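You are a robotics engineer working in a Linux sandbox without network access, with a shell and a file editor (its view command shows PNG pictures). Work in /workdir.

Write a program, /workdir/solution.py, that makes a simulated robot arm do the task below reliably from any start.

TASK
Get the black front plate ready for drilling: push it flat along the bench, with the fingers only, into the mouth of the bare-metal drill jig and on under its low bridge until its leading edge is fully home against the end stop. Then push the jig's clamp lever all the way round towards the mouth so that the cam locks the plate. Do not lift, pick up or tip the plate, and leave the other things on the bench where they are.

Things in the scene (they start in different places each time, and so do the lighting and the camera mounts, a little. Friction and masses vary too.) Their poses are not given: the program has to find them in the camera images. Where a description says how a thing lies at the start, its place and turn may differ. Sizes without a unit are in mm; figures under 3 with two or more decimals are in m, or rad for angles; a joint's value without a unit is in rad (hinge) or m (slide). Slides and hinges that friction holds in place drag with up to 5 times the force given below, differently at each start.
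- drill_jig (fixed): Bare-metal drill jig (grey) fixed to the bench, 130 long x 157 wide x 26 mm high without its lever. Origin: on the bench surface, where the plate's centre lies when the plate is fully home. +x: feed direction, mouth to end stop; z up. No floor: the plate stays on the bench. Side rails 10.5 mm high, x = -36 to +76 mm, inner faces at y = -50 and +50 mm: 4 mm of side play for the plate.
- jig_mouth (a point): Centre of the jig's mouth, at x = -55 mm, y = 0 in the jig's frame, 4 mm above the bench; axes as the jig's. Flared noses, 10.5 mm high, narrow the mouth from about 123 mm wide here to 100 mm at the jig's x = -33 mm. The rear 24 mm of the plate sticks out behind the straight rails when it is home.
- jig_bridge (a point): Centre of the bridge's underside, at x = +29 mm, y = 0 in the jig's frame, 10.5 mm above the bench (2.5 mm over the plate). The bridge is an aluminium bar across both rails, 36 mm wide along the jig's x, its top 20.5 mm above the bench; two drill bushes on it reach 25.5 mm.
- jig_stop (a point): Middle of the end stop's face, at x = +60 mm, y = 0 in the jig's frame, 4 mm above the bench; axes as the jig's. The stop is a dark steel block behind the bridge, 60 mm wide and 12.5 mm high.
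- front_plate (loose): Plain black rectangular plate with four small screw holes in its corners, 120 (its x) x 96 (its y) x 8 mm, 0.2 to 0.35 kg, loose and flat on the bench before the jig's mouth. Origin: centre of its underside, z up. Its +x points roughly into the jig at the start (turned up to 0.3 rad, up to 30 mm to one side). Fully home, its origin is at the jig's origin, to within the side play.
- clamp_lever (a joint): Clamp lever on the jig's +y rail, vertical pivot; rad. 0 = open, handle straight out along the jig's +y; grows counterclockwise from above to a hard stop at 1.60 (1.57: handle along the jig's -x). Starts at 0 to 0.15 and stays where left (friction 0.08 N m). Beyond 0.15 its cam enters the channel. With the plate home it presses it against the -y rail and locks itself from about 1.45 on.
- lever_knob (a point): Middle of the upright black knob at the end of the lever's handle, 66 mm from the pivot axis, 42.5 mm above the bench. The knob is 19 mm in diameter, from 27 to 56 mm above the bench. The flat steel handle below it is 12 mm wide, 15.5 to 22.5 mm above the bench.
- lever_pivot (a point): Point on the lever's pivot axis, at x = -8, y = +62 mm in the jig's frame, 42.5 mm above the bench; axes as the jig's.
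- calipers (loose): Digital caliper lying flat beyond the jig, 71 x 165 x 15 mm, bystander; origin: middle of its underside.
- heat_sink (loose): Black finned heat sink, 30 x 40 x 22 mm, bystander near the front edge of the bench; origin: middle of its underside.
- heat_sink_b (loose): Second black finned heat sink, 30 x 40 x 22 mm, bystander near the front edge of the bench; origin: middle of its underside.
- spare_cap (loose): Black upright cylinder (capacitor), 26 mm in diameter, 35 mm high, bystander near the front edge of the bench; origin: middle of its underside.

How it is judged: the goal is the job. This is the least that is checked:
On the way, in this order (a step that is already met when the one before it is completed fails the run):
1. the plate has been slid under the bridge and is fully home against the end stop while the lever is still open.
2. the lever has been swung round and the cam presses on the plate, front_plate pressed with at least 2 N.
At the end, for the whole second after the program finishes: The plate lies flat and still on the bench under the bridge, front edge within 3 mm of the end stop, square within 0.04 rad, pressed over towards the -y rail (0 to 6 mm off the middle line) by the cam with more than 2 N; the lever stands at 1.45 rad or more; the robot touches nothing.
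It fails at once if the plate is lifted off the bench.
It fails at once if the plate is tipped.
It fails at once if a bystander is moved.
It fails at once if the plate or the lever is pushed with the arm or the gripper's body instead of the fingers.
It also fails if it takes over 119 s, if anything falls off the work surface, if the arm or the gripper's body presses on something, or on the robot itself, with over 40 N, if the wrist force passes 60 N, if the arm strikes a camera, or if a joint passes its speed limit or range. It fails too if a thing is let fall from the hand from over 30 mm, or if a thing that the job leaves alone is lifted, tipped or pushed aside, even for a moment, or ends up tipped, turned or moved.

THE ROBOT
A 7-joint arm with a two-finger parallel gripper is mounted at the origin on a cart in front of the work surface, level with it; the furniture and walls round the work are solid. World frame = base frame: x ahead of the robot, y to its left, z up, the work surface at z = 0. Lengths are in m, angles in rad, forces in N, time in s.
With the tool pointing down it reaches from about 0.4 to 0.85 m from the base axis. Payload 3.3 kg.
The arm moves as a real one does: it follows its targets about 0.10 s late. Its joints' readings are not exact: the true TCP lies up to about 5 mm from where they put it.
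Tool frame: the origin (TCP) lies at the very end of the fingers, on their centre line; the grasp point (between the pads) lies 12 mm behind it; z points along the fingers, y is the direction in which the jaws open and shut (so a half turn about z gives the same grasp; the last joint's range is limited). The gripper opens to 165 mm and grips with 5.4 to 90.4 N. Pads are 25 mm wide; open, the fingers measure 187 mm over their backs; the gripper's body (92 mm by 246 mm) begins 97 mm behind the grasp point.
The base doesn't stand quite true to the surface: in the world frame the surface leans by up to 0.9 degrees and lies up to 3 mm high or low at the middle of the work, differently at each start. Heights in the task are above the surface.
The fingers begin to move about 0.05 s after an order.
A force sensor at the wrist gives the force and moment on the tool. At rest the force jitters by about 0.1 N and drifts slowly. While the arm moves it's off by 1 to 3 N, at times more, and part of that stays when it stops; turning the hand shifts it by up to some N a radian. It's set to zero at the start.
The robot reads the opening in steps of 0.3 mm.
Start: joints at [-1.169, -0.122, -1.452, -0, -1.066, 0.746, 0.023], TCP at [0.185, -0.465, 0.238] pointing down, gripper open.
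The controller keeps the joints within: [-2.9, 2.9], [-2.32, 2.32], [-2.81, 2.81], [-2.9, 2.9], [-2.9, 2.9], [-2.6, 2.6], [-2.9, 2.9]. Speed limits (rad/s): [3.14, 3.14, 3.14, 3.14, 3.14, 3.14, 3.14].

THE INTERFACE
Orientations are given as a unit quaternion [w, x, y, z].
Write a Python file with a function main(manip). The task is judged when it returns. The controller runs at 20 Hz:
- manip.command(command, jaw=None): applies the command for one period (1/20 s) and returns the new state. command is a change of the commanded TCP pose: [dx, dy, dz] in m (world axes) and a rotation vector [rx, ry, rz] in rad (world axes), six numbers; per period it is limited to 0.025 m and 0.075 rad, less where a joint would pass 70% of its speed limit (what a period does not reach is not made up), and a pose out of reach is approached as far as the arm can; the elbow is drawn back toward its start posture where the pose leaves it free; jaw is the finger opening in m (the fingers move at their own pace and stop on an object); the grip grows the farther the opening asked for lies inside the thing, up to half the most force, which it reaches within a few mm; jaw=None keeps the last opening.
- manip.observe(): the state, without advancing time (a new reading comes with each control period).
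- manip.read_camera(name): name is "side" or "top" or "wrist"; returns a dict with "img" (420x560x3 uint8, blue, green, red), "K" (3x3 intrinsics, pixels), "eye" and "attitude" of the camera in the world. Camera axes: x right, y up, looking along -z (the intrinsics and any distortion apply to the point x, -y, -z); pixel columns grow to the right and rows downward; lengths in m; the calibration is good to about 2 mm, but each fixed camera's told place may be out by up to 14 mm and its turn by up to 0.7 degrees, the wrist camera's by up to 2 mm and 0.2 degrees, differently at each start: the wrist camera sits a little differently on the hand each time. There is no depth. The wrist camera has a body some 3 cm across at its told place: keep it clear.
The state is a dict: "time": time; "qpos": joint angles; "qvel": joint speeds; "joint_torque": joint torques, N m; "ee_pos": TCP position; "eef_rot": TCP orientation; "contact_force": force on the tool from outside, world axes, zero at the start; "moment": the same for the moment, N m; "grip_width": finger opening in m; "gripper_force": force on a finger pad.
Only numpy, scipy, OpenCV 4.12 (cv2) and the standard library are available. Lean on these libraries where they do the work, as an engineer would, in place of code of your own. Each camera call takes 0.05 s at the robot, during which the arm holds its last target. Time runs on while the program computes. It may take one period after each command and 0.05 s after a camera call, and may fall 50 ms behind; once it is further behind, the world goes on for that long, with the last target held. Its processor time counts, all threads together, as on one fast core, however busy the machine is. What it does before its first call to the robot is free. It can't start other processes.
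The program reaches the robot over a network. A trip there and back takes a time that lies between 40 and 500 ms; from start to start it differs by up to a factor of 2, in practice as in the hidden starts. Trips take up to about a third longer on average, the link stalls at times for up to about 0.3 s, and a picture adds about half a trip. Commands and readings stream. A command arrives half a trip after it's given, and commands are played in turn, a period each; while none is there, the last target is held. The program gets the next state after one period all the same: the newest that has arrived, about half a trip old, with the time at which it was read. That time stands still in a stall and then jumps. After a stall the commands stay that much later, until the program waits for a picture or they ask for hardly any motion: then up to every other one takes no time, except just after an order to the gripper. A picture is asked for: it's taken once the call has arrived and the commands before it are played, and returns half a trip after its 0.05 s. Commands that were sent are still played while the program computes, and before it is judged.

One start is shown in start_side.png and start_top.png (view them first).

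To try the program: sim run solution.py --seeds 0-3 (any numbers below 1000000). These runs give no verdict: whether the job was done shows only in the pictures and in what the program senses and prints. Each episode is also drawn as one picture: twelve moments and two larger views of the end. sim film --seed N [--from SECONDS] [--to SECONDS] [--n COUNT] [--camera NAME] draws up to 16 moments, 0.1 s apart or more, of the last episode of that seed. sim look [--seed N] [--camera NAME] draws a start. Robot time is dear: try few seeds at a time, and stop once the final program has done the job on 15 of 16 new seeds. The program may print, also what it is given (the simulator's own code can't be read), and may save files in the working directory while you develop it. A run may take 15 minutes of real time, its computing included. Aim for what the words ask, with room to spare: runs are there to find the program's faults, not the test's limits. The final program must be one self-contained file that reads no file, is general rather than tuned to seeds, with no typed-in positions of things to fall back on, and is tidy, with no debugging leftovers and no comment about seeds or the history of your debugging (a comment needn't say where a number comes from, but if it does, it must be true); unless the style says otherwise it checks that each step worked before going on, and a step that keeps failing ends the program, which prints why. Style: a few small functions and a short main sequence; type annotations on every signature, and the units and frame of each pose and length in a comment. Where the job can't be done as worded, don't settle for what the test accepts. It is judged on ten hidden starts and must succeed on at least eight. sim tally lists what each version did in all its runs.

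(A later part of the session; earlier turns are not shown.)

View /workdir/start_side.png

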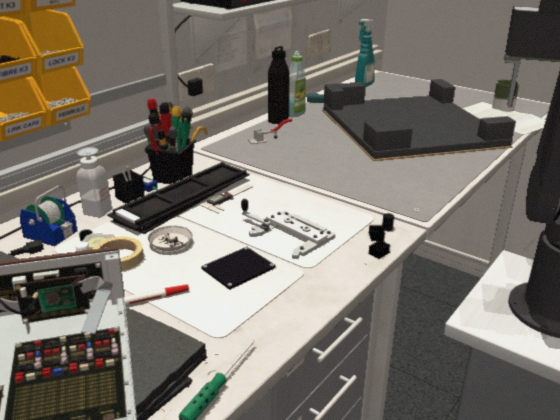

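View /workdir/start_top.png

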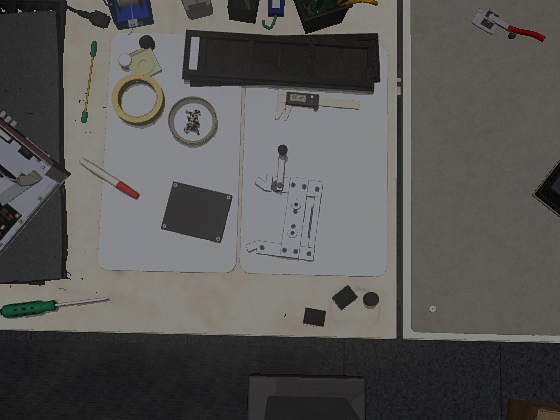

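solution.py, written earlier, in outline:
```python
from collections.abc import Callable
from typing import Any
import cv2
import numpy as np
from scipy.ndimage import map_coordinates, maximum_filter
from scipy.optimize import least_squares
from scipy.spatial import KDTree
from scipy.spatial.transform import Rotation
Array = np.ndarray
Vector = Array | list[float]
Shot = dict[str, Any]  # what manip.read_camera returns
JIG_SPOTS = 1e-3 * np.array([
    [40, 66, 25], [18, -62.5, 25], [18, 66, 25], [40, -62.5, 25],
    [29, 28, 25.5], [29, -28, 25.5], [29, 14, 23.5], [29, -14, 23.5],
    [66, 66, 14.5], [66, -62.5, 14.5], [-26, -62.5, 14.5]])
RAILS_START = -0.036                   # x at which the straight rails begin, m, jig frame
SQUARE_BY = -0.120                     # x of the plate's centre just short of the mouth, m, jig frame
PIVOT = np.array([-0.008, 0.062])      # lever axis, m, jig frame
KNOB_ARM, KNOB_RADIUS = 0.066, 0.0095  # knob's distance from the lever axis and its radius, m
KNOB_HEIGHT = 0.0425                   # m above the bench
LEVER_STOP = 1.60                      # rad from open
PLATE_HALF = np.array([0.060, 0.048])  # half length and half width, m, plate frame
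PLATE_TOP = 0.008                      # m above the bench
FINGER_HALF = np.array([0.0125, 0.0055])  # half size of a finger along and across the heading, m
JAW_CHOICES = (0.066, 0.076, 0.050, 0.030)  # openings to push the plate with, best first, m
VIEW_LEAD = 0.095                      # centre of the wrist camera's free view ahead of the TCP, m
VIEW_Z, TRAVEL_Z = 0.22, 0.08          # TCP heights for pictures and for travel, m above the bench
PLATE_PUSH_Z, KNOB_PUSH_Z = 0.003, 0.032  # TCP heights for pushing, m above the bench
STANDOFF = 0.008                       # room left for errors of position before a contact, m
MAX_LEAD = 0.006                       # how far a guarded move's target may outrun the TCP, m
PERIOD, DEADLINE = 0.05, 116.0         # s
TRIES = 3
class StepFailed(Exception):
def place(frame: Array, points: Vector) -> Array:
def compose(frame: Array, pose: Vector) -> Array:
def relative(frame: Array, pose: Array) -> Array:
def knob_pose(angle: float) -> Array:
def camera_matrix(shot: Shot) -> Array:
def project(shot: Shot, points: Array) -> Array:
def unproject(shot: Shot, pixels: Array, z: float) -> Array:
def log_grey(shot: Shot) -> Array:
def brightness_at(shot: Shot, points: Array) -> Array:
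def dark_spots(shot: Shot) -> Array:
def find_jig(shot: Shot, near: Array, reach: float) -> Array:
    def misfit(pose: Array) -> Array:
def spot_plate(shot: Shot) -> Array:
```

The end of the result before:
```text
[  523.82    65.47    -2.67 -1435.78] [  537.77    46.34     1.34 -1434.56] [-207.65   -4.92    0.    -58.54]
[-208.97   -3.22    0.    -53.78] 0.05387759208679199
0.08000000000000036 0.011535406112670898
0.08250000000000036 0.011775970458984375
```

```bash
cd /workdir; sim run dev.py --seeds 1; sim run dev.py --seeds 49
```

```text
seed 1: ran (117.52 s)
  peaks (forces smoothed over 0.04 s; joint_speed as a share of its limit): {'wrist_N': 12.19, 'joint_speed': 0.23}
  printed:
      0.0 find_jig [  523.8    65.5    -2.7 -1435.8]
      5.8 find_jig [  537.8    46.7     1.9 -1434.7]
      7.8 fit_plate (([-207.7,   -4.9,    0. ,  -58.5]), ([-209.1,   -3.1,    0. ,  -54.4]))
     15.2 touch_bench 3.0 (exp 1.9) jaw 0.066
     23.1 touch_bench 3.5 (exp 1.9) jaw 0.066
     39.8 back_off 
     41.7 fit_plate (([1.5, 0.2, 0. , 0. ]), ([-0.3,  0.4,  0. ,  2.2]))
     42.6 lever_angle 0.083
    Stopped: the time is up
    log 408435
seed 1 drawn, picture: /workdir/pics/film_4_1.png
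1 run
seed 49: ran (117.52 s)
  peaks (forces smoothed over 0.04 s; joint_speed as a share of its limit): {'wrist_N': 12.41, 'joint_speed': 0.37}
  printed:
      0.0 find_jig [  579.5    34.2    -3.6 -1541.7]
      5.9 find_jig [  580.9    31.      1.3 -1533.6]
      7.8 fit_plate (([-183.5,  -27.1,    0. ,  293.9]), ([-185.3,  -26.2,    0. ,  298.3]))
     15.6 touch_bench 4.0 (exp 1.3) jaw 0.066
     23.4 touch_bench 5.3 (exp 1.3) jaw 0.066
     26.4 back_off 
     29.8 fit_plate (([-185.3,   -0. ,    0. ,  298.3]), ([-185.3,    0.6,    0. ,  302.4]))
     36.2 touch_bench 6.8 (exp 1.3) jaw 0.066
     51.4 back_off 
     53.3 fit_plate (([-0.3,  0.1,  0. ,  0. ]), ([-0.2,  0.7,  0. ,  0.5]))
     54.1 lever_angle 0.078
    Stopped: the time is up
    log 378671
seed 49 drawn, picture: /workdir/pics/film_5_49.png
1 run
```

```bash
cd /workdir; cat > lg.py <<'E'
import sys,pickle
from solution import *
np.set_printoptions(precision=1,suppress=True,linewidth=200)
L=pickle.load(open('d/run_%s.pkl'%sys.argv[1],'rb')); t0,t1,k=float(sys.argv[2]),float(sys.argv[3]),int(sys.argv[4])
J=[e[2] for e in L['ev'] if e[1]=='find_jig'][1]
C=np.cumsum([c[:3] for c,s in L['states']],axis=0)
tj=[e[0] for e in L['ev'] if e[1]=='find_jig'][1]
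i0=max(i for i,(c,s) in enumerate(L['states']) if s['time']<=tj); C+=L['states'][i0][1]['ee_pos']-C[i0]
Rj=Rotation.from_euler('z',-J[3])
for i,(c,s) in enumerate(L['states']):
    if t0<=s['time']<=t1 and i%k==0:
        p=Rj.apply(s['ee_pos']-J[:3]); r=p[:2]-PIVOT
        print('%.2f'%s['time'],p*1e3,'lag',Rj.apply(C[i]-s['ee_pos'])*1e3,'F',Rj.apply(s['contact_force']),'ang %.2f'%(np.arctan2(-r[0],r[1])+np.arcsin(min(1,.022/np.hypot(*r)))))
E
python3 lg.py 378671 36 64 6; python3 lg.py 408435 44 54 8
```

View /workdir/pics/film_5_49.png

```text
36.12 [-262.2  -23.4    5.4] lag [0.  0.  3.1] F [ 0.5 -0.2  6.3] ang 1.98
36.42 [-262.2  -23.4    5.5] lag [0. 0. 3.] F [ 0.4 -0.4  6.1] ang 1.98
36.73 [-262.1  -23.3    5.5] lag [5.7 1.8 3. ] F [-1.  -1.2  6.2] ang 1.98
37.02 [-256.6  -21.8    6.1] lag [6.9 2.5 2.4] F [-0.4 -0.  -0.5] ang 1.98
37.33 [-250.   -18.6    8.4] lag [ 7.4  1.7 -0.1] F [-1.1  0.3 -0.8] ang 1.98
37.62 [-242.6  -16.8    8.5] lag [ 7.2  2.2 -0.2] F [-1.4  0.3 -0.6] ang 1.98
37.92 [-235.6  -14.7    8.4] lag [ 7.4  2.5 -0.2] F [-1.4  0.6  0.9] ang 1.99
38.22 [-228.6  -12.1    8.2] lag [ 7.5  2.4 -0.2] F [-1.6 -0.5 -0. ] ang 1.99
38.52 [-221.2   -9.5    8.1] lag [ 7.3  2.2 -0.2] F [-2.   0.4  0.9] ang 1.99
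38.83 [-214.1   -7.1    8. ] lag [ 7.3  2.2 -0.2] F [-1.8 -0.2  1.2] ang 2.00
39.12 [-206.9   -4.7    7.9] lag [ 7.3  2.3 -0.2] F [-2.5  0.6  1.7] ang 2.00
39.42 [-199.7   -2.3    7.7] lag [ 7.2  2.3 -0.1] F [-2.2 -0.1  1.8] ang 2.00
39.73 [-192.7   -0.1    7.5] lag [3.2 0.1 0. ] F [-1.5  0.2  2.2] ang 2.01
40.02 [-189.5    0.     7.5] lag [ 4.5 -0.  -0. ] F [-2.3  0.1  2. ] ang 2.01
40.33 [-184.8    0.     7.4] lag [ 4.4 -0.  -0. ] F [-2.5  0.   1.8] ang 2.03
40.61 [-180.6    0.1    7.4] lag [ 4.6 -0.1 -0. ] F [-2.3  0.5  1.8] ang 2.04
40.92 [-175.9    0.1    7.3] lag [ 4.5 -0.1 -0. ] F [-2.4 -0.   1.9] ang 2.05
41.19 [-171.8    0.1    7.3] lag [ 4.9 -0.1 -0. ] F [-2.5 -0.3  2.1] ang 2.06
41.52 [-166.8    0.1    7.2] lag [ 4.4 -0.1 -0. ] F [-2.2  0.4  1.9] ang 2.07
41.82 [-162.5    0.     7.2] lag [ 4.6 -0.  -0. ] F [-2.1  0.1  2. ] ang 2.08
42.10 [-158.3    0.     7.1] lag [ 4.8 -0.  -0. ] F [-2.1  0.1  1.9] ang 2.10
42.43 [-153.3    0.     7. ] lag [ 4.4 -0.  -0. ] F [-2.3 -0.1  1.5] ang 2.11
42.70 [-149.2    0.     6.9] lag [ 4.8 -0.  -0. ] F [-2.5  0.   1.9] ang 2.13
43.00 [-144.7    0.     6.9] lag [ 4.9 -0.  -0. ] F [-2.7 -0.3  2.1] ang 2.14
43.33 [-139.7    0.     6.8] lag [ 4.4 -0.  -0. ] F [-2.4 -0.6  2.1] ang 2.16
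43.62 [-135.3    0.     6.8] lag [ 4.5 -0.  -0. ] F [-2.1  0.   2.4] ang 2.18
43.92 [-130.8    0.     6.7] lag [ 4.5 -0.   0. ] F [-2.9  0.2  1.4] ang 2.20
44.23 [-126.3    0.     6.6] lag [ 4.5 -0.   0. ] F [-2.6  0.2  2.1] ang 2.22
44.52 [-121.9   -0.     6.6] lag [ 4.6 -0.  -0. ] F [-2.1  0.3  1.8] ang 2.24
44.83 [-117.3    0.     6.5] lag [ 4.5 -0.  -0. ] F [-2.2 -0.3  2. ] ang 2.26
45.12 [-112.8    0.     6.4] lag [ 4.5 -0.  -0. ] F [-2.2  0.1  1.9] ang 2.29
45.42 [-108.3    0.     6.4] lag [ 4.5 -0.  -0. ] F [-2.4  0.2  1.8] ang 2.31
45.73 [-103.8    0.     6.3] lag [ 4.5 -0.  -0. ] F [-2.5  0.5  2.2] ang 2.34
46.01 [-99.6   0.    6.3] lag [ 4.8 -0.  -0. ] F [-2.5  0.2  1.8] ang 2.37
46.27 [-95.6  -0.    6.2] lag [5.3 0.  0. ] F [-2.4  0.1  1.6] ang 2.39
46.63 [-90.3  -0.    6.1] lag [4.5 0.  0. ] F [-2.  -0.1  1.5] ang 2.43
46.92 [-85.9  -0.    6. ] lag [ 4.6  0.  -0. ] F [-2.3  0.5  2. ] ang 2.47
47.23 [-81.4  -0.    6. ] lag [1.9 0.  0. ] F [-2.9 -0.   1.5] ang 2.50
47.51 [-79.7   0.    6. ] lag [ 1.4 -0.   0. ] F [-2.1  0.1  1.7] ang 2.52
47.82 [-78.5   0.    5.9] lag [ 1.4 -0.   0. ] F [-2.4 -0.1  1.7] ang 2.53
48.12 [-77.3   0.    5.9] lag [ 1.4 -0.   0. ] F [-2.5  0.3  2.1] ang 2.54
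48.42 [-76.   -0.    5.9] lag [1.3 0.  0. ] F [-2.2  0.2  1.6] ang 2.55
48.73 [-74.8   0.    5.9] lag [ 1.3 -0.   0. ] F [-2.6  0.6  1.8] ang 2.56
49.03 [-73.6   0.    5.9] lag [ 1.3 -0.   0. ] F [-2.6  0.1  2.4] ang 2.57
49.33 [-73.    0.    5.9] lag [ 1.9 -0.   0. ] F [-5.4  0.   2.3] ang 2.58
49.62 [-73.    0.    5.9] lag [ 3.1 -0.  -0. ] F [-6.9  0.3  2.2] ang 2.58
49.92 [-72.9   0.1   5.9] lag [ 4.2 -0.1 -0.1] F [-8.7  0.1  2.1] ang 2.58
50.21 [-72.9   0.1   6. ] lag [ 5.4 -0.1 -0.1] F [-10.8  -0.4   2.3] ang 2.58
50.52 [-72.8   0.1   6. ] lag [-0.3 -0.1 -0.1] F [-12.3   0.    1.9] ang 2.58
50.82 [-73.1  -0.    6. ] lag [-6.   0.  -0.1] F [-1.5  1.2  0.2] ang 2.58
51.11 [-77.1  -1.3   5.2] lag [-2.   1.3  0.7] F [ 0.   0.3 -0.1] ang 2.55
51.42 [-78.5  -0.4   5.6] lag [-0.6  0.4  0.2] F [ 0.1 -0.  -0.4] ang 2.53
51.73 [-79.1  -0.2   6.4] lag [ 0.   0.2 54.3] F [ 0.5  0.1 -1.5] ang 2.52
52.03 [-79.6   1.8  64.8] lag [-1.8 -1.8 25.5] F [0.1 1.3 2.2] ang 2.51
52.33 [-81.7  -1.9  93.1] lag [-12.8   1.9  56.9] F [ 1.   0.1 -1.6] ang 2.51
52.61 [-95.    1.  149.4] lag [-12.8  -0.9  60.2] F [-0.4  0.7 -0.3] ang 2.39
52.92 [-106.9    1.8  203.6] lag [-3.1 -1.7 16.4] F [-0.4  0.9 -0. ] ang 2.31
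53.23 [-110.5    1.2  221.3] lag [ 0.5 -1.1 -1.3] F [0.3 0.  0.5] ang 2.29
53.84 [-110.2   -0.1  219.9] lag [0.2 0.1 0.1] F [ 0.4  0.2 -0.2] ang 2.30
54.07 [-110.2   -0.1  219.9] lag [0.2 0.1 0.1] F [ 0.3 -0.2 -0. ] ang 2.30
54.87 [-110.2    0.1  220. ] lag [ 7.3  7.  -7.7] F [ 0.  -0.  -0.2] ang 2.30
55.17 [-102.3    7.3  212.2] lag [ 29.3  29.7 -33.1] F [-1.1 -0.4  0.9] ang 2.30
55.48 [-71.   37.6 175.4] lag [ 38.   39.4 -40.3] F [-0.3 -0.3 -1.1] ang 2.27
55.78 [-29.7  80.  129.5] lag [ 31.6  32.  -33. ] F [-0.6  0.  -0.6] ang 1.77
56.07 [  3.3 111.8  93.5] lag [ 13.6  15.2 -13.5] F [-0.3  1.6 -0.4] ang 0.22
56.38 [ 18.6 127.1  79.5] lag [-1.8 -0.1  0.5] F [ 0.4  0.6 -0.6] ang -0.07
56.67 [ 15.6 127.3  80.2] lag [ 1.3 -0.4 -0.2] F [-0.5  0.2  0.4] ang -0.02
56.98 [ 15.6 127.3  80.2] lag [ 1.2 -0.4 -0.2] F [0.3 0.1 0.3] ang -0.03
57.24 [ 16.4 127.5  80.3] lag [ 0.4 -0.5 -0.3] F [0.2 0.4 0.2] ang -0.04
57.58 [ 16.8 126.9  79.9] lag [ 0.   0.1 -7.4] F [0.2 0.4 0. ] ang -0.04
57.85 [ 16.9 127.5  74.2] lag [  0.   -0.5 -10.7] F [-0.5  0.4 -0.4] ang -0.04
58.15 [ 16.9 127.   63.9] lag [ 0.  -0.  -9.4] F [-0.3  0.2 -0.1] ang -0.04
58.48 [ 16.9 127.   54. ] lag [ 0.  -0.  -8.5] F [-0.   0.3  0.6] ang -0.04
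58.76 [ 16.8 127.   45.5] lag [ 0. -0. -9.] F [-0.2  0.1 -0.3] ang -0.04
59.08 [ 16.8 127.   36. ] lag [-0.9  0.3 -4. ] F [ 0.4 -0.  -0.2] ang -0.04
59.37 [ 16.6 126.8  31.3] lag [-5.9  2.2  0.7] F [-0.1 -0.   0.7] ang -0.04
59.67 [ 11.  128.4  30.9] lag [-5.7  1.8  1.1] F [-0.6  0.2  0.2] ang 0.05
59.97 [  8.7 130.1  31.7] lag [-7.1  0.8  0.3] F [ 2.8  0.1 -0.8] ang 0.08
60.27 [  5.5 131.   31.8] lag [-7.5  0.4  0.2] F [ 5.4 -0.  -0.6] ang 0.13
60.58 [  2.3 131.5  31.8] lag [-7.1  0.   0.2] F [ 5.2  1.  -1. ] ang 0.17
60.88 [ -0.8 131.9  31.9] lag [-6.8 -0.3  0.1] F [ 5.4  0.7 -0.5] ang 0.22
61.17 [ -3.6 132.1  31.9] lag [-6.8 -0.6  0.1] F [ 5.7  1.  -1.2] ang 0.26
61.48 [ -6.5 132.2  31.9] lag [-6.7 -0.8  0.1] F [ 5.6  1.1 -1.4] ang 0.30
61.75 [ -9.1 132.2  32. ] lag [-7.7 -1.2  0. ] F [ 5.7  1.5 -1.3] ang 0.34
62.08 [-12.6 132.1  32. ] lag [-7.  -1.5  0. ] F [ 5.2  1.3 -0.4] ang 0.38
62.38 [-15.8 131.8  32. ] lag [-6.6 -1.8  0. ] F [ 6.1  0.4 -0.3] ang 0.43
62.67 [-18.5 131.5  32. ] lag [-6.6 -2.1  0. ] F [5.7 0.3 0. ] ang 0.47
62.98 [-21.1 131.1  32. ] lag [-6.6 -2.4  0. ] F [6.  0.8 0.5] ang 0.51
63.27 [-23.7 130.6  32. ] lag [-6.7 -2.8  0. ] F [5.7 0.5 0.6] ang 0.54
63.58 [-26.  130.1  32. ] lag [-6.1 -2.9 -0. ] F [6.  0.7 1. ] ang 0.58
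63.88 [-28.  129.7  32. ] lag [-6.7 -3.5 -0. ] F [6.1 0.5 0.3] ang 0.60
44.34 [  7.  114.6  92.1] lag [  9.5  12.5 -12.2] F [ 0.3  0.3 -0.4] ang 0.14
44.73 [ 17.2 127.5  80.1] lag [-0.7 -0.5 -0.3] F [-0.   0.2 -0. ] ang -0.05
45.14 [ 16.8 127.1  80.2] lag [-0.2 -0.  -7.8] F [-0.2 -0.2  0.5] ang -0.04
45.54 [ 16.5 127.7  69.2] lag [ 0.  -0.7 -8.9] F [0.  0.2 0.1] ang -0.04
45.93 [ 16.5 127.3  56.8] lag [ 0.1 -0.3 -8.4] F [-0.5 -0.1  0.3] ang -0.04
46.34 [ 16.5 127.3  44.5] lag [ 0.1 -0.2 -8.2] F [ 0.   0.1 -0.2] ang -0.04
46.73 [ 16.5 127.2  33.1] lag [-2.5  0.7 -1.2] F [ 0.3  0.3 -0.3] ang -0.04
47.12 [ 12.  127.4  30.3] lag [-5.2  2.5  1.6] F [-0.2 -0.2 -0.2] ang 0.03
47.53 [  7.  129.6  30.9] lag [-6.7  1.4  1. ] F [ 4.5 -0.  -3.7] ang 0.10
47.92 [ -1.3 130.6  31.7] lag [-5.7  0.9  0.2] F [ 4.6 -1.9 -3.6] ang 0.23
48.34 [ -9.1 130.9  31.8] lag [-5.4  0.3  0.1] F [ 5.6 -2.7 -2.9] ang 0.34
48.73 [-16.1 131.1  31.8] lag [-5.7 -0.9  0. ] F [ 5.9 -3.3 -0.5] ang 0.44
49.14 [-23.6 132.5  32.7] lag [-5.3 -4.2 -0.8] F [ 5.4 -0.2 -0.9] ang 0.53
49.53 [-30.7 131.3  33. ] lag [-4.4 -5.3 -1.2] F [ 4.8  0.6 -1.3] ang 0.62
49.94 [-36.2 129.3  33.1] lag [-3.9 -5.6 -1.2] F [ 4.9  0.6 -0.3] ang 0.70
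50.33 [-41.8 126.8  33.1] lag [-3.9 -6.4 -1.2] F [ 4.9  0.8 -0.2] ang 0.79
50.74 [-47.  124.2  33.2] lag [-2.5 -6.4 -1.3] F [ 4.6  2.1 -0.1] ang 0.87
51.14 [-53.8 118.6  33. ] lag [-0.7 -5.  -1.1] F [1.5 4.3 1.9] ang 0.99
51.54 [-58.3 114.9  33.1] lag [-1.5 -6.5 -1.2] F [0.5 6.3 3.3] ang 1.07
51.94 [-63.4 109.8  33.1] lag [-0.5 -6.4 -1.3] F [-0.2  6.1  2.6] ang 1.16
52.34 [-67.4 105.1  33.2] lag [-0.1 -7.2 -1.3] F [-0.7  7.3  2.4] ang 1.25
52.74 [-70.3 101.1  33.3] lag [ 0.5 -7.1 -1.4] F [-1.2  6.9  2.8] ang 1.31
53.14 [-72.9  96.9  33.3] lag [ 2.2 -4.9 -1.4] F [-1.6  6.9  2.5] ang 1.38
53.54 [-73.7  95.4  33.3] lag [ 2.2 -5.2 -1.4] F [-1.3  7.3  2.5] ang 1.40
53.94 [-74.6  93.9  33.3] lag [ 2.3 -5.3 -1.5] F [-0.7  7.2  2.4] ang 1.43
```

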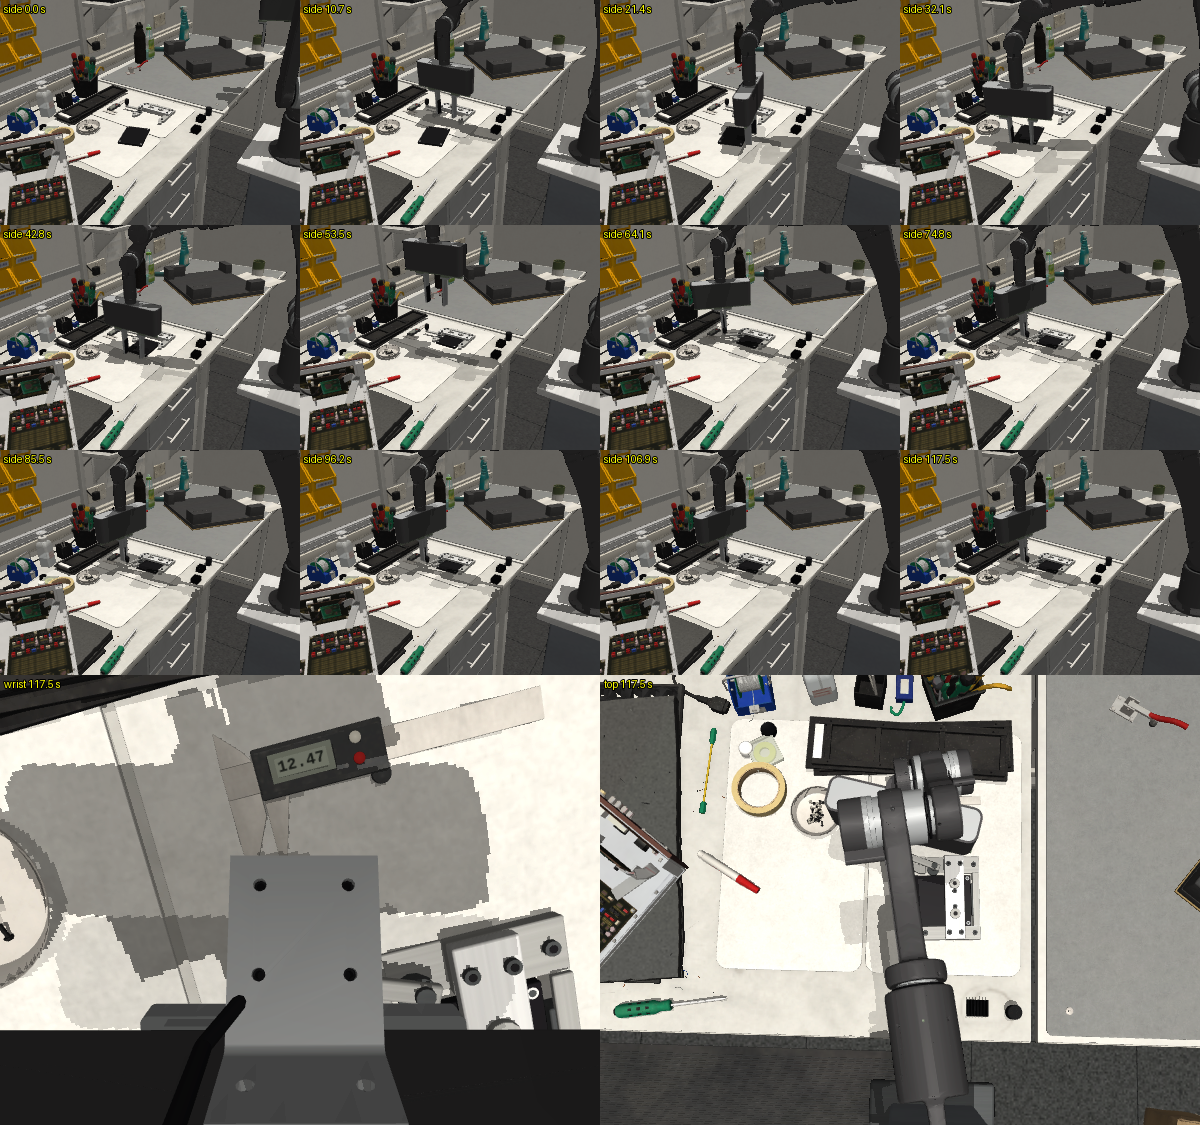

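```bash
cd /workdir; python3 lg.py 378671 30.5 37.4 2; echo; python3 lg.py 378671 21 26.5 3;echo;  python3 lg.py 408435 20.5 24 3
```

```text
30.52 [-280.2   -0.4  211.3] lag [  7.4  -9.3 -49.7] F [0.2 0.2 0.9] ang 1.88
30.62 [-278.4   -3.7  195.5] lag [  8.7  -9.9 -57.1] F [-0.9 -0.4  0.8] ang 1.89
30.71 [-276.6   -6.3  180.1] lag [  9.8 -11.1 -63.8] F [0.3 0.7 1.4] ang 1.90
30.82 [-273.3  -10.9  154. ] lag [  8.8  -9.5 -56.4] F [ 0.5  0.4 -0.8] ang 1.92
30.93 [-270.2  -15.   130.9] lag [  7.4  -7.6 -46.1] F [ 0.7  1.  -0.1] ang 1.94
31.02 [-267.3  -18.8  109.6] lag [  5.1  -4.5 -29.6] F [-0.2  1.  -0.1] ang 1.95
31.10 [-265.4  -21.4   96.7] lag [  3.3  -1.9 -19.2] F [ 0.3  0.2 -0.3] ang 1.97
31.10 [-265.4  -21.4   96.7] lag [  3.3  -1.9 -25.7] F [ 0.3  0.2 -0.3] ang 1.97
31.32 [-262.7  -24.3   79.2] lag [  0.5   0.9 -17.5] F [ 0.1 -0.1 -1.2] ang 1.98
31.39 [-262.8  -23.5   79.6] lag [  0.7   0.1 -28.8] F [0.2 0.  0.3] ang 1.98
31.52 [-263.   -22.5   78.2] lag [  0.8  -0.9 -38.6] F [-0.2  0.1  0.8] ang 1.97
31.62 [-262.9  -22.3   73.3] lag [  0.8  -1.1 -44. ] F [0.3 0.4 1.2] ang 1.97
31.71 [-262.8  -22.4   64.9] lag [  0.6  -1.  -43.6] F [0.3 0.  0.6] ang 1.97
31.82 [-262.4  -22.9   52.3] lag [  0.3  -0.4 -35.7] F [ 0.1  0.5 -0.1] ang 1.98
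31.92 [-262.2  -23.3   40.4] lag [  0.1  -0.1 -24.4] F [-0.2  0.7 -0.5] ang 1.98
32.02 [-262.1  -23.5   28.9] lag [ -0.    0.2 -12.9] F [-0.5  0.4 -0.3] ang 1.98
32.12 [-262.1  -23.7   21.5] lag [-0.1  0.3 -5.5] F [-0.5  0.3 -0.4] ang 1.98
32.23 [-262.   -23.7   16.5] lag [-0.1  0.4 -0.5] F [-0.1 -0.3 -0.7] ang 1.98
32.29 [-262.1  -23.6   15.8] lag [-0.1  0.2  0.2] F [ 0.  -0.3 -0. ] ang 1.98
32.42 [-262.3  -23.3   15.9] lag [ 0.1 -0.1  0.1] F [-0.4  0.2  0.2] ang 1.98
32.52 [-262.3  -23.2   15.9] lag [ 0.1 -0.1 -0.3] F [-0.4 -0.1  0.4] ang 1.98
32.62 [-262.3  -23.2   15.8] lag [ 0.1 -0.2 -1.1] F [-0.5  0.   0.2] ang 1.98
32.72 [-262.3  -23.2   15.9] lag [ 0.2 -0.2 -1.9] F [-0.3 -0.3  0.1] ang 1.98
32.83 [-262.4  -23.    15.8] lag [ 0.2 -0.4 -2.6] F [-0.3 -0.2 -0.2] ang 1.98
32.92 [-262.4  -22.9   15.2] lag [ 0.3 -0.4 -2.8] F [-0.3  0.2  0.1] ang 1.98
33.01 [-262.3  -23.2   14.4] lag [ 0.2 -0.2 -2.8] F [-0.1 -0.2 -0. ] ang 1.98
33.12 [-262.1  -23.5   13.3] lag [-0.   0.1 -2.5] F [-0.2 -0.1 -0.1] ang 1.98
33.23 [-262.2  -23.4   12.4] lag [ 0.   0.1 -2.4] F [-0.3 -0.1  0. ] ang 1.98
33.31 [-262.2  -23.4   11.7] lag [ 0.   0.1 -2.5] F [-0.4 -0.3  0.1] ang 1.98
33.42 [-262.2  -23.4   10.7] lag [ 0.   0.  -2.3] F [-0.1 -0.3  0.1] ang 1.98
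33.52 [-262.2  -23.4    9.9] lag [ 0.  -0.  -2.3] F [-0.1 -0.3  0.1] ang 1.98
33.62 [-262.2  -23.3    9.1] lag [ 0.  -0.  -2.3] F [ 0.1 -0.1  0.2] ang 1.98
33.72 [-262.2  -23.3    8.4] lag [ 0.1 -0.  -2.4] F [-0.2 -0.2  0.2] ang 1.98
33.83 [-262.2  -23.3    7.5] lag [ 0.1 -0.  -1.9] F [0.1 0.3 0.3] ang 1.98
33.92 [-262.2  -23.3    6.7] lag [ 0.1 -0.  -1.5] F [0.1 0.5 0.2] ang 1.98
34.03 [-262.2  -23.4    5.9] lag [ 0.   0.  -1.1] F [0.1 0.  0.1] ang 1.98
34.12 [-262.2  -23.4    5.6] lag [ 0.   0.  -1.2] F [ 0.1 -0.   1.3] ang 1.98
34.23 [-262.2  -23.4    5.6] lag [ 0.1 -0.  -1.6] F [ 0.2 -0.4  2.4] ang 1.98
34.33 [-262.2  -23.4    5.5] lag [ 0.   0.  -1.9] F [-0.  -0.1  4.2] ang 1.98
34.42 [-262.2  -23.4    5.5] lag [ 0.   0.  -1.1] F [ 0.4 -0.3  6.4] ang 1.98
34.51 [-262.2  -23.4    5.4] lag [0.  0.  0.6] F [ 0.6 -0.7  7.5] ang 1.98
34.62 [-262.2  -23.3    5.4] lag [ 0.  -0.   2.3] F [ 1.  -1.   8.3] ang 1.98
34.73 [-262.2  -23.3    5.4] lag [ 0.  -0.   3.1] F [ 0.9 -0.9  8.3] ang 1.98
34.83 [-262.2  -23.4    5.4] lag [0.  0.  3.1] F [ 0.2 -0.7  8. ] ang 1.98
34.92 [-262.2  -23.4    5.5] lag [0. 0. 3.] F [ 0.3 -0.4  7. ] ang 1.98
35.02 [-262.2  -23.4    5.5] lag [ 0. -0.  3.] F [ 0.4 -0.2  6.4] ang 1.98
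35.12 [-262.2  -23.4    5.4] lag [0.  0.  3.1] F [ 0.2 -0.5  6.5] ang 1.98
35.20 [-262.2  -23.4    5.5] lag [0. 0. 3.] F [ 0.3 -0.3  6.4] ang 1.98
35.33 [-262.2  -23.4    5.5] lag [0. 0. 3.] F [ 0.4 -0.1  6.4] ang 1.98
35.41 [-262.2  -23.4    5.5] lag [0. 0. 3.] F [ 0.4 -0.4  6.4] ang 1.98
35.52 [-262.2  -23.4    5.5] lag [0. 0. 3.] F [ 0.4 -0.2  6.5] ang 1.98
35.62 [-262.2  -23.4    5.5] lag [ 0.1 -0.   3. ] F [ 0.7 -0.5  6.6] ang 1.98
35.73 [-262.2  -23.4    5.5] lag [ 0. -0.  3.] F [ 0.4 -0.4  6.4] ang 1.98
35.83 [-262.2  -23.4    5.5] lag [ 0. -0.  3.] F [ 0.2 -0.1  6.4] ang 1.98
35.92 [-262.2  -23.4    5.5] lag [0. 0. 3.] F [ 0.3 -0.2  6.3] ang 1.98
36.02 [-262.2  -23.4    5.5] lag [ 0. -0.  3.] F [ 0.4 -0.3  6.1] ang 1.98
36.12 [-262.2  -23.4    5.4] lag [0.  0.  3.1] F [ 0.5 -0.2  6.3] ang 1.98
36.23 [-262.2  -23.4    5.5] lag [ 0. -0.  3.] F [ 0.6 -0.2  6.2] ang 1.98
36.33 [-262.2  -23.4    5.5] lag [0. 0. 3.] F [ 0.6 -0.3  6.1] ang 1.98
36.42 [-262.2  -23.4    5.5] lag [0. 0. 3.] F [ 0.4 -0.4  6.1] ang 1.98
36.52 [-262.2  -23.4    5.5] lag [2.  0.6 3. ] F [ 0.5 -0.4  6. ] ang 1.98
36.61 [-262.2  -23.4    5.5] lag [3.9 1.2 3. ] F [ 0.5 -0.5  6. ] ang 1.98
36.73 [-262.1  -23.3    5.5] lag [5.7 1.8 3. ] F [-1.  -1.2  6.2] ang 1.98
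36.83 [-262.   -23.3    5.5] lag [7.4 2.3 3. ] F [-3.4 -2.3  4.7] ang 1.98
36.92 [-259.9  -22.7    5.6] lag [7.7 2.5 2.9] F [-0.9  0.2  1.2] ang 1.98
37.02 [-256.6  -21.8    6.1] lag [6.9 2.5 2.4] F [-0.4 -0.  -0.5] ang 1.98
37.12 [-254.6  -21.     6.9] lag [7.2 2.4 1.5] F [-1.7 -0.1 -0.9] ang 1.98
37.21 [-252.7  -19.9    7.7] lag [7.7 2.1 0.7] F [-0.9  0.1 -0.8] ang 1.98
37.33 [-250.   -18.6    8.4] lag [ 7.4  1.7 -0.1] F [-1.1  0.3 -0.8] ang 1.98

21.07 [-165.2  -91.6    9.4] lag [ 0.1 -0.  -2.2] F [0.2 0.6 0.1] ang 2.44
21.20 [-165.2  -91.6    8.4] lag [ 0.1 -0.  -2.4] F [-0.1  0.8  0. ] ang 2.44
21.37 [-165.2  -91.6    7. ] lag [ 0.1 -0.  -1.6] F [ 0.2  0.8 -0. ] ang 2.44
21.52 [-165.2  -91.6    5.9] lag [ 0.1  0.  -1.1] F [-0.1  0.6 -0.2] ang 2.44
21.67 [-165.2  -91.6    5.3] lag [ 0.1 -0.  -1.1] F [-0.1  0.6  0.1] ang 2.44
21.82 [-165.2  -91.6    4.7] lag [ 0.1 -0.  -1.1] F [0.4 0.5 0.3] ang 2.44
21.96 [-165.2  -91.6    4.1] lag [ 0.1 -0.  -1.1] F [0.5 0.4 0.1] ang 2.44
22.10 [-165.2  -91.6    4. ] lag [ 0.1 -0.  -1.6] F [0.4 0.1 3. ] ang 2.44
22.27 [-165.2  -91.6    3.9] lag [ 0.1 -0.  -1.7] F [0.4 0.2 6.4] ang 2.44
22.40 [-165.2  -91.6    3.9] lag [ 0.1 -0.   0.6] F [ 0.6 -0.3  9. ] ang 2.44
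22.57 [-165.2  -91.6    3.9] lag [ 0.1 -0.   2.9] F [ 0.8 -0.8  9.8] ang 2.44
22.72 [-165.2  -91.6    3.9] lag [ 0.1 -0.   3. ] F [0.1 0.  7.5] ang 2.44
22.87 [-165.2  -91.6    4. ] lag [ 0.1 -0.   3. ] F [0.2 0.4 4.2] ang 2.44
23.02 [-165.   -92.2    4.1] lag [-0.2  0.5  2.8] F [-0.2  0.8  0.6] ang 2.45
23.17 [-164.7  -93.1    4.8] lag [-0.5  1.4  2.2] F [0.1 0.2 0.3] ang 2.45
23.32 [-165.1  -92.1    6.1] lag [-0.1  0.4  0.9] F [ 0.2  0.5 -0.4] ang 2.45
23.47 [-165.2  -91.7    6.6] lag [0.  0.1 0.4] F [-0.1  0.2 -0.2] ang 2.45
23.62 [-165.2  -91.6    6.8] lag [-0.2  1.   0.1] F [ 0.1  0.5 -0.3] ang 2.44
23.77 [-165.2  -91.6    6.9] lag [-1.1  3.8  0.1] F [-0.3  0.3  0.1] ang 2.44
23.90 [-165.3  -91.4    7.9] lag [-1.9  6.4 -1. ] F [-0.4  0.   0.1] ang 2.44
24.06 [-166.3  -88.8    8.1] lag [-1.2  6.8 -1.2] F [-0.1 -0.1 -0.1] ang 2.43
24.19 [-167.9  -84.6    7.6] lag [ 0.4  5.7 -0.7] F [ 0.2  0.3 -0.1] ang 2.41
24.36 [-167.5  -83.8    7. ] lag [ 0.   7.9 -0.1] F [ 0.5 -2.   1.5] ang 2.41
24.52 [-167.6  -79.8    6.8] lag [0.1 5.9 0.1] F [ 0.5 -1.7  1. ] ang 2.40
24.67 [-167.6  -76.1    6.8] lag [0.1 5.2 0.1] F [-0.1 -1.2  1.6] ang 2.39
24.82 [-167.5  -73.9    6.8] lag [0.  6.1 0.1] F [-0.3 -1.9  1.4] ang 2.38
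24.96 [-167.5  -70.8    6.9] lag [0.  6.  0.1] F [ 0.  -1.5  1. ] ang 2.37
25.12 [-167.5  -67.6    6.9] lag [0.  5.8 0.1] F [-0.1 -1.6  1.5] ang 2.36
25.26 [-167.6  -64.7    6.9] lag [0.  5.9 0.1] F [ 0.1 -1.3  1. ] ang 2.35
25.43 [-167.6  -61.4    6.9] lag [0.  3.5 0.1] F [-0.2 -1.3  0.9] ang 2.34
25.57 [-167.6  -58.4    6.9] lag [0.1 0.5 0. ] F [ 0.2 -1.3  1.1] ang 2.33
25.71 [-167.6  -57.7    6.9] lag [ 0.7 -2.   0.1] F [-0.3 -1.4  0.6] ang 2.32
25.88 [-167.6  -57.7    6.9] lag [ 2.5 -8.   0. ] F [-0.1 -1.3  0.4] ang 2.32
26.02 [-167.6  -57.6    7.2] lag [  3.6 -11.7  -0.3] F [-0.5  0.3  0. ] ang 2.32
26.17 [-165.6  -63.2    7.3] lag [ 1.6 -6.1 -0.3] F [ 0.  -0.  -0.7] ang 2.35
26.32 [-163.5  -69.     7. ] lag [-0.5 -0.3 -0. ] F [ 0.1  0.  -0. ] ang 2.38
26.43 [-163.6  -68.6    7. ] lag [-0.4 -0.7  9.1] F [0.2 0.6 0. ] ang 2.38

20.56 [-289.5    1.4    3.5] lag [ 0.  -0.2 -1.2] F [ 0.3 -0.2 -0.2] ang 1.86
20.71 [-289.5    1.4    2.9] lag [ 0.  -0.2 -1.2] F [0.2 0.1 0.2] ang 1.86
20.86 [-289.5    1.4    2.3] lag [ 0.  -0.2 -1.2] F [ 0.5 -0.2 -0.1] ang 1.86
21.01 [-289.5    1.4    1.7] lag [ 0.  -0.2 -1.2] F [ 0.  -0.1  1.6] ang 1.86
21.16 [-289.5    1.4    1.6] lag [ 0.  -0.3 -1.8] F [ 0.3 -0.6  4.2] ang 1.86
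21.28 [-289.5    1.4    1.6] lag [ 0.1 -0.3 -0.2] F [ 0.3 -1.1  7. ] ang 1.86
21.45 [-289.5    1.4    1.6] lag [ 0.1 -0.3  2.2] F [ 0.1 -1.5  8.3] ang 1.86
21.61 [-289.5    1.4    1.6] lag [ 0.1 -0.3  2.9] F [ 0.3 -1.6  8.6] ang 1.86
21.76 [-289.4    1.4    1.6] lag [-0.  -0.2  2.9] F [-0.2  0.1  6.2] ang 1.86
21.91 [-289.4    1.4    1.6] lag [-0.  -0.2  2.9] F [0.  0.4 5.1] ang 1.86
22.06 [-289.4    1.4    1.6] lag [-0.  -0.2  2.9] F [-0.1  0.1  5.1] ang 1.86
22.20 [-289.4    1.4    1.6] lag [-0.  -0.2  2.9] F [0.1 0.4 5.7] ang 1.86
22.36 [-289.4    1.4    1.6] lag [-0.  -0.2  2.9] F [-0.   0.5  5.6] ang 1.86
22.51 [-289.4    1.4    1.6] lag [-0.  -0.2  2.9] F [-0.2  0.4  5.3] ang 1.86
22.65 [-289.5    1.4    1.6] lag [ 0.  -0.2  2.9] F [0.  0.2 5.2] ang 1.86
22.81 [-289.5    1.4    1.6] lag [ 0.  -0.2  2.9] F [-0.2  0.6  5.4] ang 1.86
22.93 [-289.4    1.4    1.6] lag [-0.  -0.2  2.9] F [-0.1  0.6  5.3] ang 1.86
23.12 [-289.4    1.4    1.6] lag [-0.  -0.2  2.9] F [-0.   0.6  5.5] ang 1.86
23.26 [-289.4    1.4    1.6] lag [-0.  -0.2  2.9] F [-0.1  0.8  5.2] ang 1.86
23.41 [-289.4    1.4    1.6] lag [ 3.  -0.4  2.9] F [-0.1  0.5  5.4] ang 1.86
23.57 [-289.1    1.5    1.7] lag [ 5.6 -0.7  2.8] F [-1.4 -0.7  0.3] ang 1.86
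23.71 [-286.4    1.9    3.1] lag [ 6.1 -1.2  1.5] F [-0.   0.4 -0.1] ang 1.86
23.85 [-283.2    1.4    4. ] lag [ 6.7 -0.8  0.6] F [0.3 0.2 0.2] ang 1.87
```

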